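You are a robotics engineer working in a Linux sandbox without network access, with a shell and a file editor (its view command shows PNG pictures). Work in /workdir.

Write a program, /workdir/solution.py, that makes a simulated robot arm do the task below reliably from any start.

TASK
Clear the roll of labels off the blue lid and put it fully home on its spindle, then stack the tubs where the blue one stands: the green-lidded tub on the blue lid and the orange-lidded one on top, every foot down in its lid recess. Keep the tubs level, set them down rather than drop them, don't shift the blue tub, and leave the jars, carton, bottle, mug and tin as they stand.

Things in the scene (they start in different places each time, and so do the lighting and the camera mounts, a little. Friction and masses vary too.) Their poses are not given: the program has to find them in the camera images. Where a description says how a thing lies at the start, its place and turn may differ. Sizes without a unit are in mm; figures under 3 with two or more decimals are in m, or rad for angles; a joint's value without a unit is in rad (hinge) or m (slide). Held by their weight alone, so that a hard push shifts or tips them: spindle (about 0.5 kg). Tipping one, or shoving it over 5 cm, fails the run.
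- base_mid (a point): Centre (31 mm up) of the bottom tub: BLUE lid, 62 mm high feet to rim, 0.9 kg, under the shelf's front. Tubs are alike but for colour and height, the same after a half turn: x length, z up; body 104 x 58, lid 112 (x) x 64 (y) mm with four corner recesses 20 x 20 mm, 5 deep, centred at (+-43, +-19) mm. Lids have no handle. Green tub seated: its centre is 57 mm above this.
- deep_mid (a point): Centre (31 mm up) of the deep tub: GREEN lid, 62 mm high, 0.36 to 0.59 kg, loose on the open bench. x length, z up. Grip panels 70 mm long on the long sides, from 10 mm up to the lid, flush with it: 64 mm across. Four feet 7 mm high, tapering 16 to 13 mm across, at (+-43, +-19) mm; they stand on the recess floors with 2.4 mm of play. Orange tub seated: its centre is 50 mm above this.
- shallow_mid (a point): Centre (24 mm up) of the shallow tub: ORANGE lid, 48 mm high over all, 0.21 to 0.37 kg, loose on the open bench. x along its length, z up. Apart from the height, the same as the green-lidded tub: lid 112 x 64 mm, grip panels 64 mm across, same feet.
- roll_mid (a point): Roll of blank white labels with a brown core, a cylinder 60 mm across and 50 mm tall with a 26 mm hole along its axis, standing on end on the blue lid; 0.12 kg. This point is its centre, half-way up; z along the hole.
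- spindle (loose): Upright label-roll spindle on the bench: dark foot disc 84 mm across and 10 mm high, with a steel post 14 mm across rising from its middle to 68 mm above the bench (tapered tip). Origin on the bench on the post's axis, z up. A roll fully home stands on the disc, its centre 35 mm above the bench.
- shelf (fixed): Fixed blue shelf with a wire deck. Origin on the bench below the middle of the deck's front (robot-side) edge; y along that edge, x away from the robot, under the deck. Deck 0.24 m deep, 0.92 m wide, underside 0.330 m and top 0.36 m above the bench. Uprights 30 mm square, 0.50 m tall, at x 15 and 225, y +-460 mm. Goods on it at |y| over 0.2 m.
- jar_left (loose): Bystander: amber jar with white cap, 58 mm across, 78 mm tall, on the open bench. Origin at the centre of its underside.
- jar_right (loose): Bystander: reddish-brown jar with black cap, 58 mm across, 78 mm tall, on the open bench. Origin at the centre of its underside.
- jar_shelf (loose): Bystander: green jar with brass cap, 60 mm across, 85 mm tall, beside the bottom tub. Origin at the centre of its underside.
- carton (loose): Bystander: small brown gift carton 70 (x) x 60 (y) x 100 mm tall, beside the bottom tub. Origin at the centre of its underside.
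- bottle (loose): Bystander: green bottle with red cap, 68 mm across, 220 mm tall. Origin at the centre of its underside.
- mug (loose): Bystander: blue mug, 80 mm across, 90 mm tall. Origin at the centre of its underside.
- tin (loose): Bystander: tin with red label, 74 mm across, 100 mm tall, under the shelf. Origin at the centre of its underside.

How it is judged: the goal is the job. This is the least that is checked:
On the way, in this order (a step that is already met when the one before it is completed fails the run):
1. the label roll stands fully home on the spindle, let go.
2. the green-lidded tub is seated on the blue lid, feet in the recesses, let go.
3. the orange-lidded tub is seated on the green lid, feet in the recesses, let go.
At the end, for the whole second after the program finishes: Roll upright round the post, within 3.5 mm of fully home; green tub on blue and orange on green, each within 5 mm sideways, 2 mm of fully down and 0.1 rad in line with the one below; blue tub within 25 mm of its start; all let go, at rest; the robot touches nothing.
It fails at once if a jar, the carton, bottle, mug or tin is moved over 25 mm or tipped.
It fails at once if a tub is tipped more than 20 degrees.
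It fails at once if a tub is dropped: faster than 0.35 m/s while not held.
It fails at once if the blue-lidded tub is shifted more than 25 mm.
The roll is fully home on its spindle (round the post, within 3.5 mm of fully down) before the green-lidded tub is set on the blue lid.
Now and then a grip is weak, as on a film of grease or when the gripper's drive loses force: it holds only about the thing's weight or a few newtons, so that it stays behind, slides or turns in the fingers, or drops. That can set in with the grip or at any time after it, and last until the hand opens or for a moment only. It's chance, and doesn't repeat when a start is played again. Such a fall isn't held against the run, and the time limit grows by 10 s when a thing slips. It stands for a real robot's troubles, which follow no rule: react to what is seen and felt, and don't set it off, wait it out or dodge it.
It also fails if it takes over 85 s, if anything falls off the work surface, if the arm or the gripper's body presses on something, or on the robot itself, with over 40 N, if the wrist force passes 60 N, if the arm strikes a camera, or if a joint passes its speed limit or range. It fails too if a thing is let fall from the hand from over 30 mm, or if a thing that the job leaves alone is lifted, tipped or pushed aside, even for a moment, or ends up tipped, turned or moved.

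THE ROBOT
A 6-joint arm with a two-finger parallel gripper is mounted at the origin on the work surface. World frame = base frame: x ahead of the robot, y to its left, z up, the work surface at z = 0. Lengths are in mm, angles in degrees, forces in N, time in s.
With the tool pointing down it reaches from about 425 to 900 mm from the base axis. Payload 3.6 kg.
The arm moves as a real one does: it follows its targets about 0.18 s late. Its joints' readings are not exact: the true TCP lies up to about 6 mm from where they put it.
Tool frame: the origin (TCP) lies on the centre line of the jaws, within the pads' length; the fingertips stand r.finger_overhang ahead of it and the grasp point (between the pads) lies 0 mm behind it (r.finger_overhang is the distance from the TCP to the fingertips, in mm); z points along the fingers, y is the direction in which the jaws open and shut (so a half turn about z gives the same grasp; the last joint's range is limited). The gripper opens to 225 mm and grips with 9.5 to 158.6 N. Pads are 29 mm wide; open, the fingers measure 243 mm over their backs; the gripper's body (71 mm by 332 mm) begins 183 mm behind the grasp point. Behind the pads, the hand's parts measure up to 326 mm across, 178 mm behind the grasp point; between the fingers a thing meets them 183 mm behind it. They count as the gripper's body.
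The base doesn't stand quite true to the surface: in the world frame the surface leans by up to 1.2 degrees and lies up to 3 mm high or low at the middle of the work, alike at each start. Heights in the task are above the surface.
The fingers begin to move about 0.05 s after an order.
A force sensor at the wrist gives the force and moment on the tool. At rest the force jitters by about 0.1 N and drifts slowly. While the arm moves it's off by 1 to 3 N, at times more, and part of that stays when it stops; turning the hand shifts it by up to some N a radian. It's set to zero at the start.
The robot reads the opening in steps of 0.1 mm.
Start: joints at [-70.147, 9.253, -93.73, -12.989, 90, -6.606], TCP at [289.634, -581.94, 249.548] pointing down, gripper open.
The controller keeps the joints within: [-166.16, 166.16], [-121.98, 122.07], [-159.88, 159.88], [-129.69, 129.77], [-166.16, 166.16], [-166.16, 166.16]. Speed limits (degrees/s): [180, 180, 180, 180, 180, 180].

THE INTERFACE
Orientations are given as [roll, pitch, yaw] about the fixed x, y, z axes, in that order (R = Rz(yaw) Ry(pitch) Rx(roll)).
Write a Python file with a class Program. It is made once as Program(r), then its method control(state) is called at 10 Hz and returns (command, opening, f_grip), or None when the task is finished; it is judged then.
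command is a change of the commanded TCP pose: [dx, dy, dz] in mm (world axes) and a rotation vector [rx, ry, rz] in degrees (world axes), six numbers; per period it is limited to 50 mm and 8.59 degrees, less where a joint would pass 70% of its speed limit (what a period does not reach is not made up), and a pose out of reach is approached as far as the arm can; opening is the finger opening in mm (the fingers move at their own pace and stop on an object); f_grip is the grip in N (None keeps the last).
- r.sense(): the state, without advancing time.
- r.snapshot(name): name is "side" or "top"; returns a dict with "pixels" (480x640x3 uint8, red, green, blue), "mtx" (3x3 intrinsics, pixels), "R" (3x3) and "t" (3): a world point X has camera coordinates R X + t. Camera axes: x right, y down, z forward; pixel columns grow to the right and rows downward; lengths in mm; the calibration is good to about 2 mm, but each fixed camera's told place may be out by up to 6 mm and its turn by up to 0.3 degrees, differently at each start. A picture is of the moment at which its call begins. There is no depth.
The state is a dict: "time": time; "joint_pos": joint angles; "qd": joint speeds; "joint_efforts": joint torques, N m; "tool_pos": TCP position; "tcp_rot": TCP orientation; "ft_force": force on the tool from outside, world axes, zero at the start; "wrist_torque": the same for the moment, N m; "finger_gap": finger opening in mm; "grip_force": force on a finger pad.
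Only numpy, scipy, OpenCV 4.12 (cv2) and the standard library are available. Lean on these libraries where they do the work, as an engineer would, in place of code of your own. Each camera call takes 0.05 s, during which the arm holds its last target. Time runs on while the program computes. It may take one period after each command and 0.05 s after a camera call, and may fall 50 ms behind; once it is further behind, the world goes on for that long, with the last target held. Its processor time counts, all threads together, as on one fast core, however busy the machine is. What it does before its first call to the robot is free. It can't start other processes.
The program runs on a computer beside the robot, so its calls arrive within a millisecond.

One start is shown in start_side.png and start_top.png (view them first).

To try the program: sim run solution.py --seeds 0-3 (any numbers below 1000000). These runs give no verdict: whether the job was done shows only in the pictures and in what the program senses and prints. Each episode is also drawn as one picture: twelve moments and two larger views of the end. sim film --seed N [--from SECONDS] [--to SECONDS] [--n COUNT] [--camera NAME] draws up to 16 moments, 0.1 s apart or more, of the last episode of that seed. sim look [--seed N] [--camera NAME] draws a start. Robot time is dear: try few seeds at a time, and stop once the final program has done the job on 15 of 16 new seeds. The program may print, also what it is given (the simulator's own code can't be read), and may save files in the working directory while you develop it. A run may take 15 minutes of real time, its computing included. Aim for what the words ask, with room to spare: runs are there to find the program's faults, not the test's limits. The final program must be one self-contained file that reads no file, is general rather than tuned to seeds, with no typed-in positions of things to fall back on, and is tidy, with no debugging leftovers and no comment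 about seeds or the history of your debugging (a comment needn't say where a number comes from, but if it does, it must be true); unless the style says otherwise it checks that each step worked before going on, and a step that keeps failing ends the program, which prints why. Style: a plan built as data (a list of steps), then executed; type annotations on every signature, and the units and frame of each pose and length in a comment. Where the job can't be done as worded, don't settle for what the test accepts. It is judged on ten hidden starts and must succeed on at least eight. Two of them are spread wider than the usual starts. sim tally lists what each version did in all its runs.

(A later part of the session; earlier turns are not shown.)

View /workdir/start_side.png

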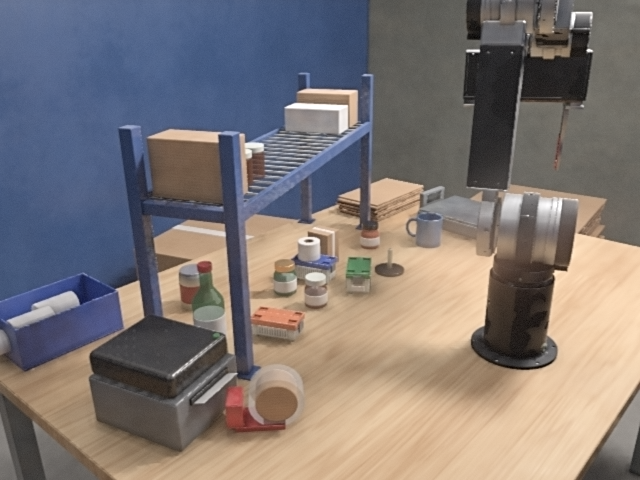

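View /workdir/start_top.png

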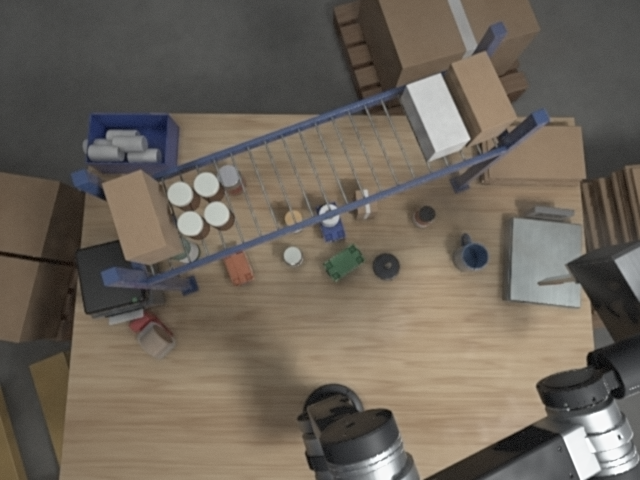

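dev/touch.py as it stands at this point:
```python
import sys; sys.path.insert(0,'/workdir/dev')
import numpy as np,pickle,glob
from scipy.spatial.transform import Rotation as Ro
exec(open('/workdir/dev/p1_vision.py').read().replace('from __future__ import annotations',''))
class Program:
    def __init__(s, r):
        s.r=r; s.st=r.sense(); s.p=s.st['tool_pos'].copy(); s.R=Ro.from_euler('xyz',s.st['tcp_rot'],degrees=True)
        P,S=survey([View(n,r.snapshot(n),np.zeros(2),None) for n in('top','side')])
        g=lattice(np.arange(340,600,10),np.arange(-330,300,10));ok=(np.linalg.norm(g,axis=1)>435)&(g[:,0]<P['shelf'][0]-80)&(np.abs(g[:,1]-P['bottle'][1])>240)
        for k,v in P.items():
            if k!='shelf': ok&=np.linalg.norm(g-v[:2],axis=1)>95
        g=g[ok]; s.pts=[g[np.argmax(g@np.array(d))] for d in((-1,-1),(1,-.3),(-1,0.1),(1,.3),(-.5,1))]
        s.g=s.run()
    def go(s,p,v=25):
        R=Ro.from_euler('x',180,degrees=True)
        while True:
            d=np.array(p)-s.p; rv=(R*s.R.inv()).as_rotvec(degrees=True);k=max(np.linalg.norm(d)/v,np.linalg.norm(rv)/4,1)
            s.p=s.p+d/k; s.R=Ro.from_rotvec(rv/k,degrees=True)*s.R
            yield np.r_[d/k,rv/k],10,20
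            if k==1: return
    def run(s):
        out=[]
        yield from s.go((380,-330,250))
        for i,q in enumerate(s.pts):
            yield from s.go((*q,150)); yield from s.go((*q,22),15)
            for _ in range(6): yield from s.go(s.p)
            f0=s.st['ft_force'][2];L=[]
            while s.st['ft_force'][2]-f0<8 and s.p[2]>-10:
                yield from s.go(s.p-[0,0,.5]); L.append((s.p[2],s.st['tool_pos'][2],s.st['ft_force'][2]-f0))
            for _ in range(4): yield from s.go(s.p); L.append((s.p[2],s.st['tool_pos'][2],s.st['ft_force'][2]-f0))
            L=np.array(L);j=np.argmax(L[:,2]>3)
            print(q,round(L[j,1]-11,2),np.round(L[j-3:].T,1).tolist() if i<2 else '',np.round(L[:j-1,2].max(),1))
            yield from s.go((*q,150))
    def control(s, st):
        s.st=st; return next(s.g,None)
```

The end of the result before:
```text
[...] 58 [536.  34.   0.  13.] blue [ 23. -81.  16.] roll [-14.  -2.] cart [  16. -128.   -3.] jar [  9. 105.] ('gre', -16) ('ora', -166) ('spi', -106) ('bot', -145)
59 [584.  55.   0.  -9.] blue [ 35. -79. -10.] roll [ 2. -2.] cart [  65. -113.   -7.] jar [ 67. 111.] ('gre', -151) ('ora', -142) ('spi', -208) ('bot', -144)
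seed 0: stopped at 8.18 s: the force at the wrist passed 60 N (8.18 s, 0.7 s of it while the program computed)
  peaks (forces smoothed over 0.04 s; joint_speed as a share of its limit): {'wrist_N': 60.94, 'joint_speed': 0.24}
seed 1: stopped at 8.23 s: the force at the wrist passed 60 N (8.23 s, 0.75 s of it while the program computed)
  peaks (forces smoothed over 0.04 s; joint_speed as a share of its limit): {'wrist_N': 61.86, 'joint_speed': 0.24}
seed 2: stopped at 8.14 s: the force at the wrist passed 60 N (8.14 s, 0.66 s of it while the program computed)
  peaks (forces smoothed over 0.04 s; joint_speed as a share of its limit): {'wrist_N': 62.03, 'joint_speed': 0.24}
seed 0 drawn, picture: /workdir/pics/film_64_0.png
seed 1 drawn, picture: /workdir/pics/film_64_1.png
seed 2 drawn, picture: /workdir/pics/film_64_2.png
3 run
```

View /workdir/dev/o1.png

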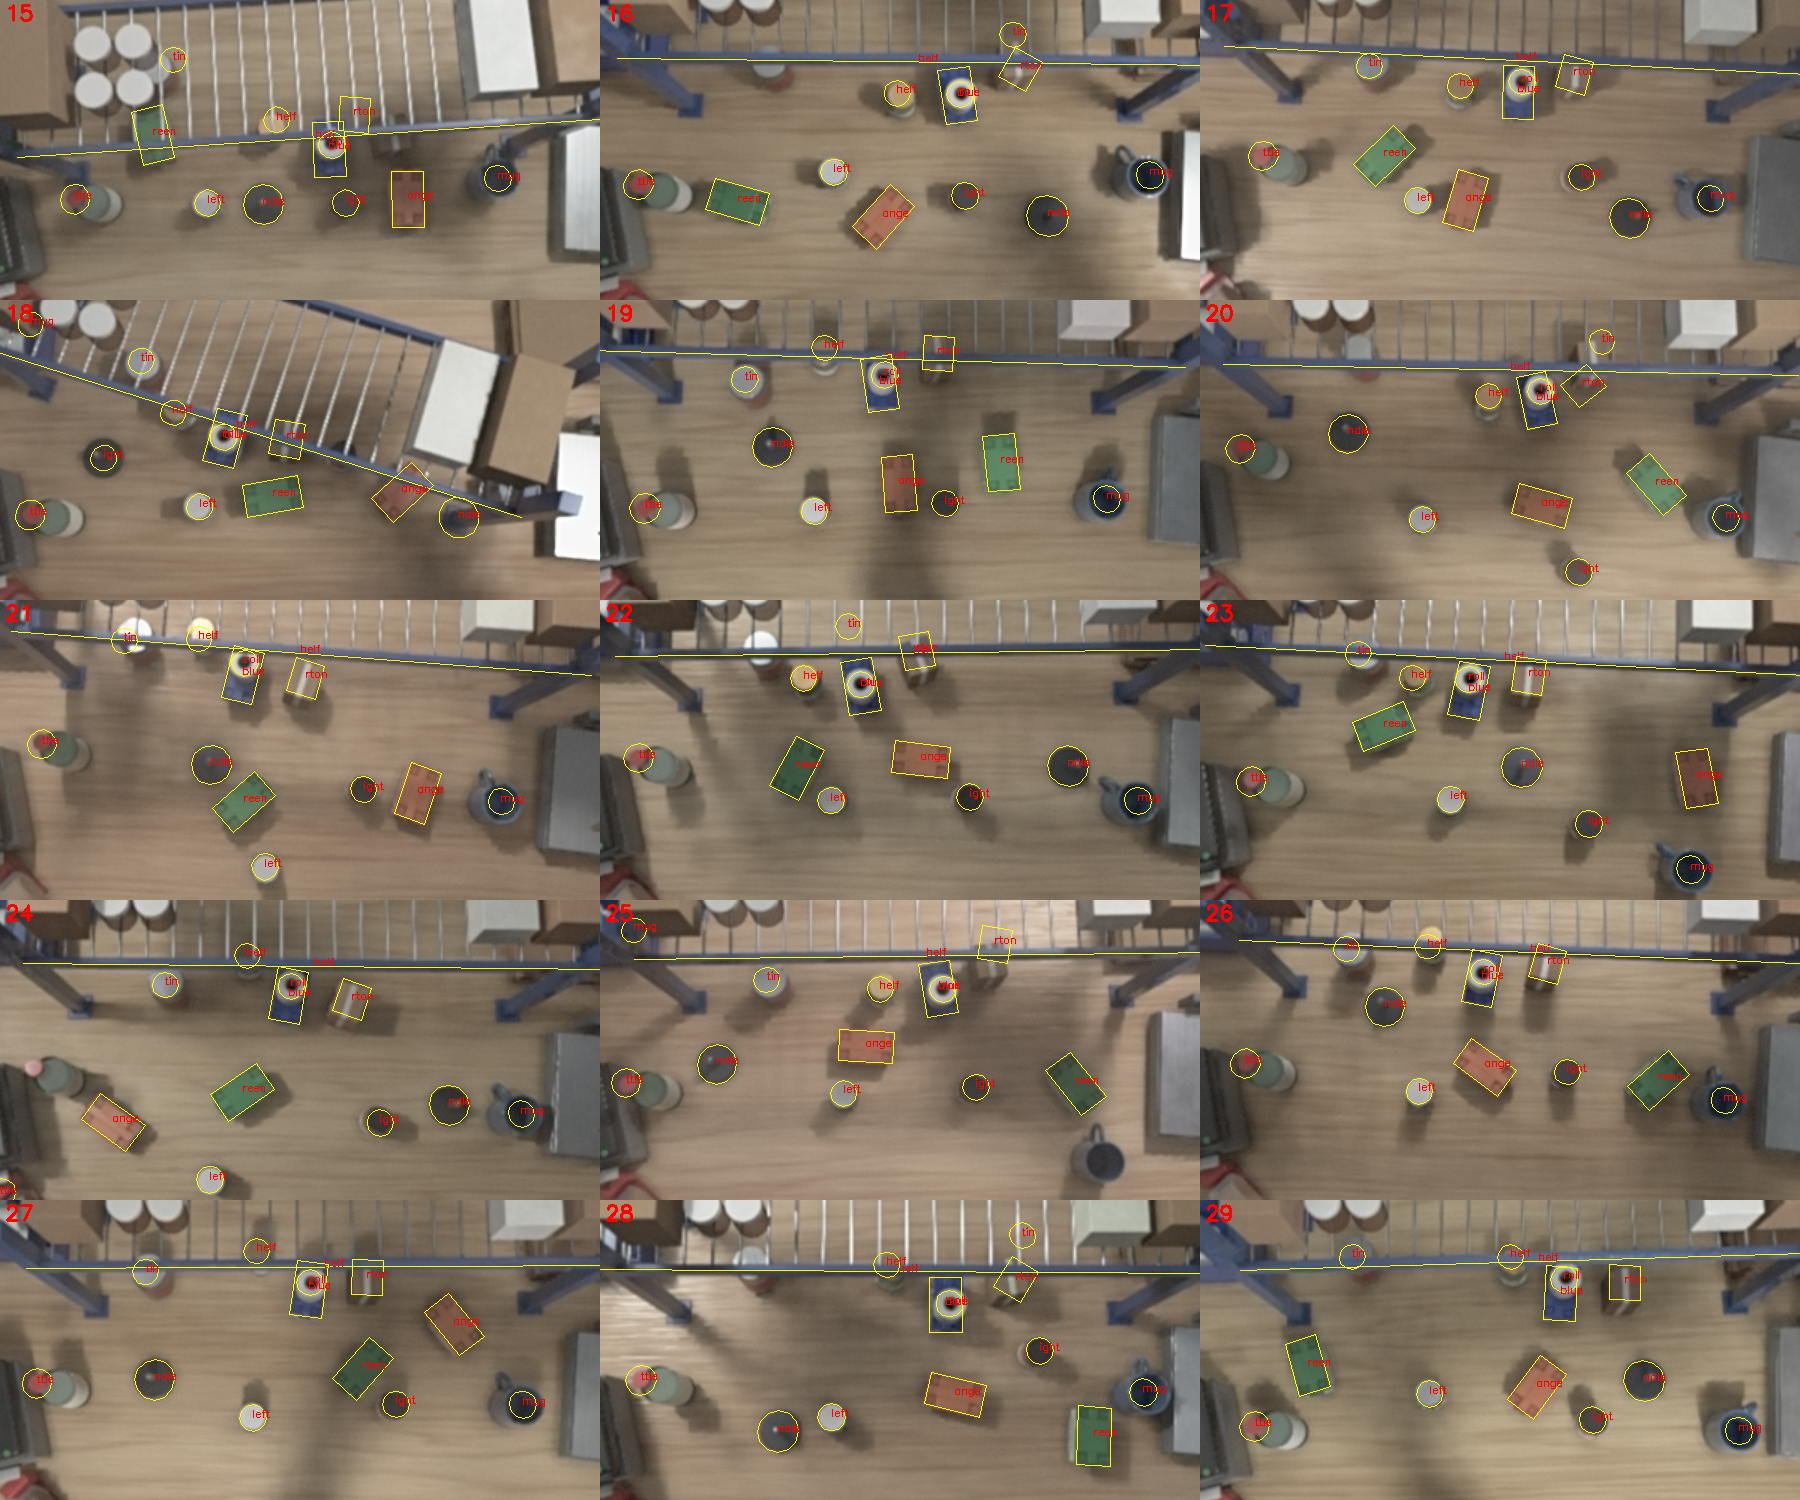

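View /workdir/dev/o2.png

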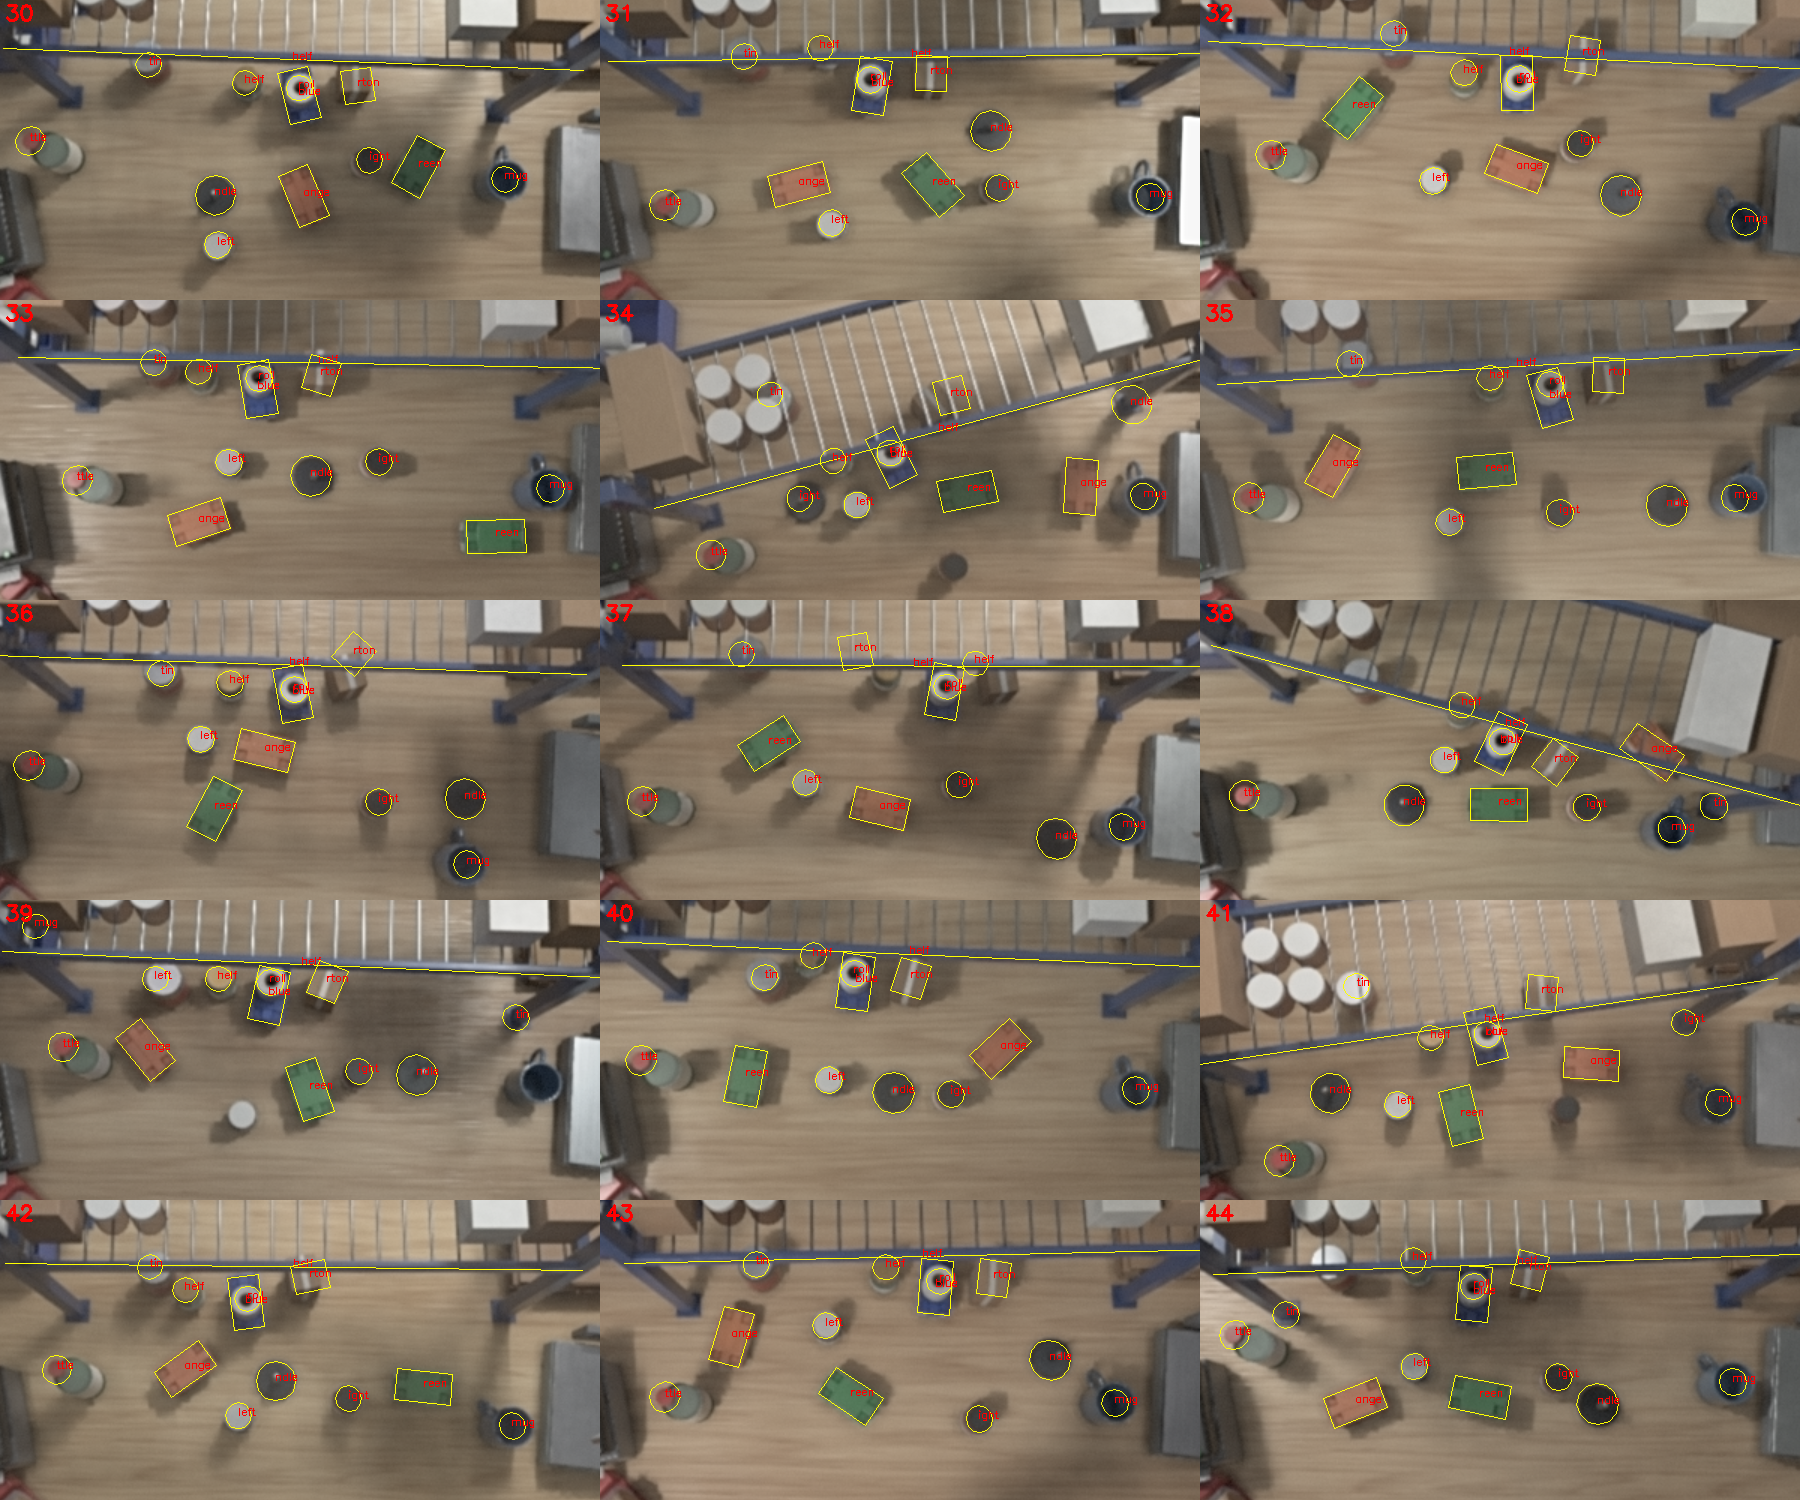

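```bash
cd /workdir; python3 - <<'E'
s=open('dev/touch.py').read()
a=s.index("            f0=");b=s.index("            yield from s.go((*q,150))\n    def")
s=s[:a]+'''            f0=s.st['ft_force'][2];L=[]
            while s.st['ft_force'][2]-f0<2.5 and s.p[2]>-10:
                yield from s.go(s.p-[0,0,.3]); L.append((s.p[2],s.st['tool_pos'][2],s.st['ft_force'][2]-f0))
            j=len(L)-1
            for i in range(4): yield from s.go(s.p+[0,0,1.0*(i==0)]); L.append((s.p[2],s.st['tool_pos'][2],s.st['ft_force'][2]-f0))
            L=np.array(L)
            print(q,round(L[j,1]-11,2),np.round(L[j-2:].T,2).tolist(),np.round(L[:j-1,2].max(),1))
'''+s[b:]
s=s.replace("(*q,22),15","(*q,17),15")
open('dev/touch.py','w').write(s)
E
sim run dev/touch.py --seeds 0-2
```

```text
seed 0: ran (38.43 s, 0.63 s of it while the program computed)
  peaks (forces smoothed over 0.04 s; joint_speed as a share of its limit): {'wrist_N': 33.54, 'joint_speed': 0.38}
  printed:
    [ 340. -330.] -5.68 [[4.7, 4.4, 4.1, 5.1, 5.1, 5.1, 5.1], [5.74, 5.44, 5.32, 5.29, 5.29, 5.3, 5.3], [0.41, 1.17, 19.11, 28.55, 28.45, 28.36, 28.49]] 0.4
    [ 560. -330.] -5.47 [[5.0, 4.7, 4.4, 5.4, 5.4, 5.4, 5.4], [6.04, 5.74, 5.53, 5.5, 5.49, 5.49, 5.5], [0.33, 0.25, 6.32, 11.44, 11.44, 11.41, 11.35]] 0.6
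    [ 340. -280.] -4.94 [[5.6, 5.3, 5.0, 6.0, 6.0, 6.0, 6.0], [6.64, 6.34, 6.06, 5.98, 5.99, 5.98, 5.98], [-0.34, -0.35, 3.26, 16.05, 15.82, 15.82, 15.82]] -0.0
    [560.   0.] -1.28 [[9.2, 8.9, 8.6, 9.6, 9.6, 9.6, 9.6], [10.24, 9.94, 9.72, 9.67, 9.67, 9.67, 9.67], [0.19, 0.07, 7.6, 14.52, 14.51, 14.52, 14.51]] 0.3
    [430. 110.] -0.01 [[10.4, 10.1, 9.8, 10.8, 10.8, 10.8, 10.8], [11.44, 11.15, 10.99, 10.94, 10.94, 10.94, 10.94], [0.27, 1.3, 18.61, 29.13, 29.16, 29.14, 29.09]] 0.5
seed 1: ran (37.03 s, 0.72 s of it while the program computed)
  peaks (forces smoothed over 0.04 s; joint_speed as a share of its limit): {'wrist_N': 32.78, 'joint_speed': 0.38}
  printed:
    [ 340. -330.] -5.68 [[4.7, 4.4, 4.1, 5.1, 5.1, 5.1, 5.1], [5.75, 5.45, 5.32, 5.29, 5.29, 5.29, 5.3], [0.38, 1.13, 19.19, 28.76, 28.69, 28.66, 28.65]] 0.6
    [550. -80.] -2.34 [[8.0, 7.7, 7.4, 8.4, 8.4, 8.4, 8.4], [9.04, 8.76, 8.66, 8.62, 8.62, 8.62, 8.62], [-0.65, 1.63, 14.05, 20.41, 20.5, 20.48, 20.52]] 0.1
    [ 340. -280.] -4.94 [[5.6, 5.3, 5.0, 6.0, 6.0, 6.0, 6.0], [6.64, 6.35, 6.06, 5.98, 5.98, 5.98, 5.98], [0.43, 0.43, 3.89, 16.74, 16.45, 16.52, 16.51]] 0.5
    [550. 220.] 1.46 [[11.9, 11.6, 11.3, 12.3, 12.3, 12.3, 12.3], [12.94, 12.64, 12.46, 12.42, 12.42, 12.42, 12.42], [0.13, 0.13, 8.7, 14.44, 14.36, 14.38, 14.4]] 0.1
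    [510. 220.] 1.44 [[11.9, 11.6, 11.3, 12.3, 12.3, 12.3, 12.3], [12.94, 12.64, 12.44, 12.4, 12.4, 12.4, 12.4], [0.04, 0.33, 8.68, 15.39, 15.44, 15.54, 15.45]] 0.3
seed 2: ran (38.25 s, 0.65 s of it while the program computed)
  peaks (forces smoothed over 0.04 s; joint_speed as a share of its limit): {'wrist_N': 32.63, 'joint_speed': 0.38}
  printed:
    [ 340. -330.] -5.68 [[4.7, 4.4, 4.1, 5.1, 5.1, 5.1, 5.1], [5.74, 5.45, 5.32, 5.29, 5.29, 5.29, 5.3], [-0.18, 0.45, 18.66, 27.99, 27.87, 27.87, 27.89]] 0.3
    [ 550. -190.] -3.69 [[6.8, 6.5, 6.2, 7.2, 7.2, 7.2, 7.2], [7.84, 7.54, 7.31, 7.27, 7.27, 7.27, 7.27], [0.3, 0.3, 6.66, 13.24, 13.23, 13.25, 13.22]] 0.4
    [ 340. -280.] -4.94 [[5.6, 5.3, 5.0, 6.0, 6.0, 6.0, 6.0], [6.64, 6.34, 6.06, 5.98, 5.98, 5.98, 5.98], [0.48, 0.33, 3.81, 16.64, 16.5, 16.62, 16.65]] 0.5
    [550. -60.] -2.08 [[8.3, 8.0, 7.7, 8.7, 8.7, 8.7, 8.7], [9.34, 9.05, 8.92, 8.88, 8.88, 8.88, 8.88], [0.49, 0.87, 13.4, 20.04, 19.98, 19.87, 19.92]] 0.6
    [550. -60.] -2.08 [[8.3, 8.0, 7.7, 8.7, 8.7, 8.7, 8.7], [9.34, 9.05, 8.92, 8.88, 8.88, 8.88, 8.88], [-0.19, 0.57, 12.82, 19.51, 19.48, 19.5, 19.47]] 0.3
seed 0 drawn, picture: /workdir/pics/film_67_0.png
seed 1 drawn, picture: /workdir/pics/film_67_1.png
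seed 2 drawn, picture: /workdir/pics/film_67_2.png
3 run
```

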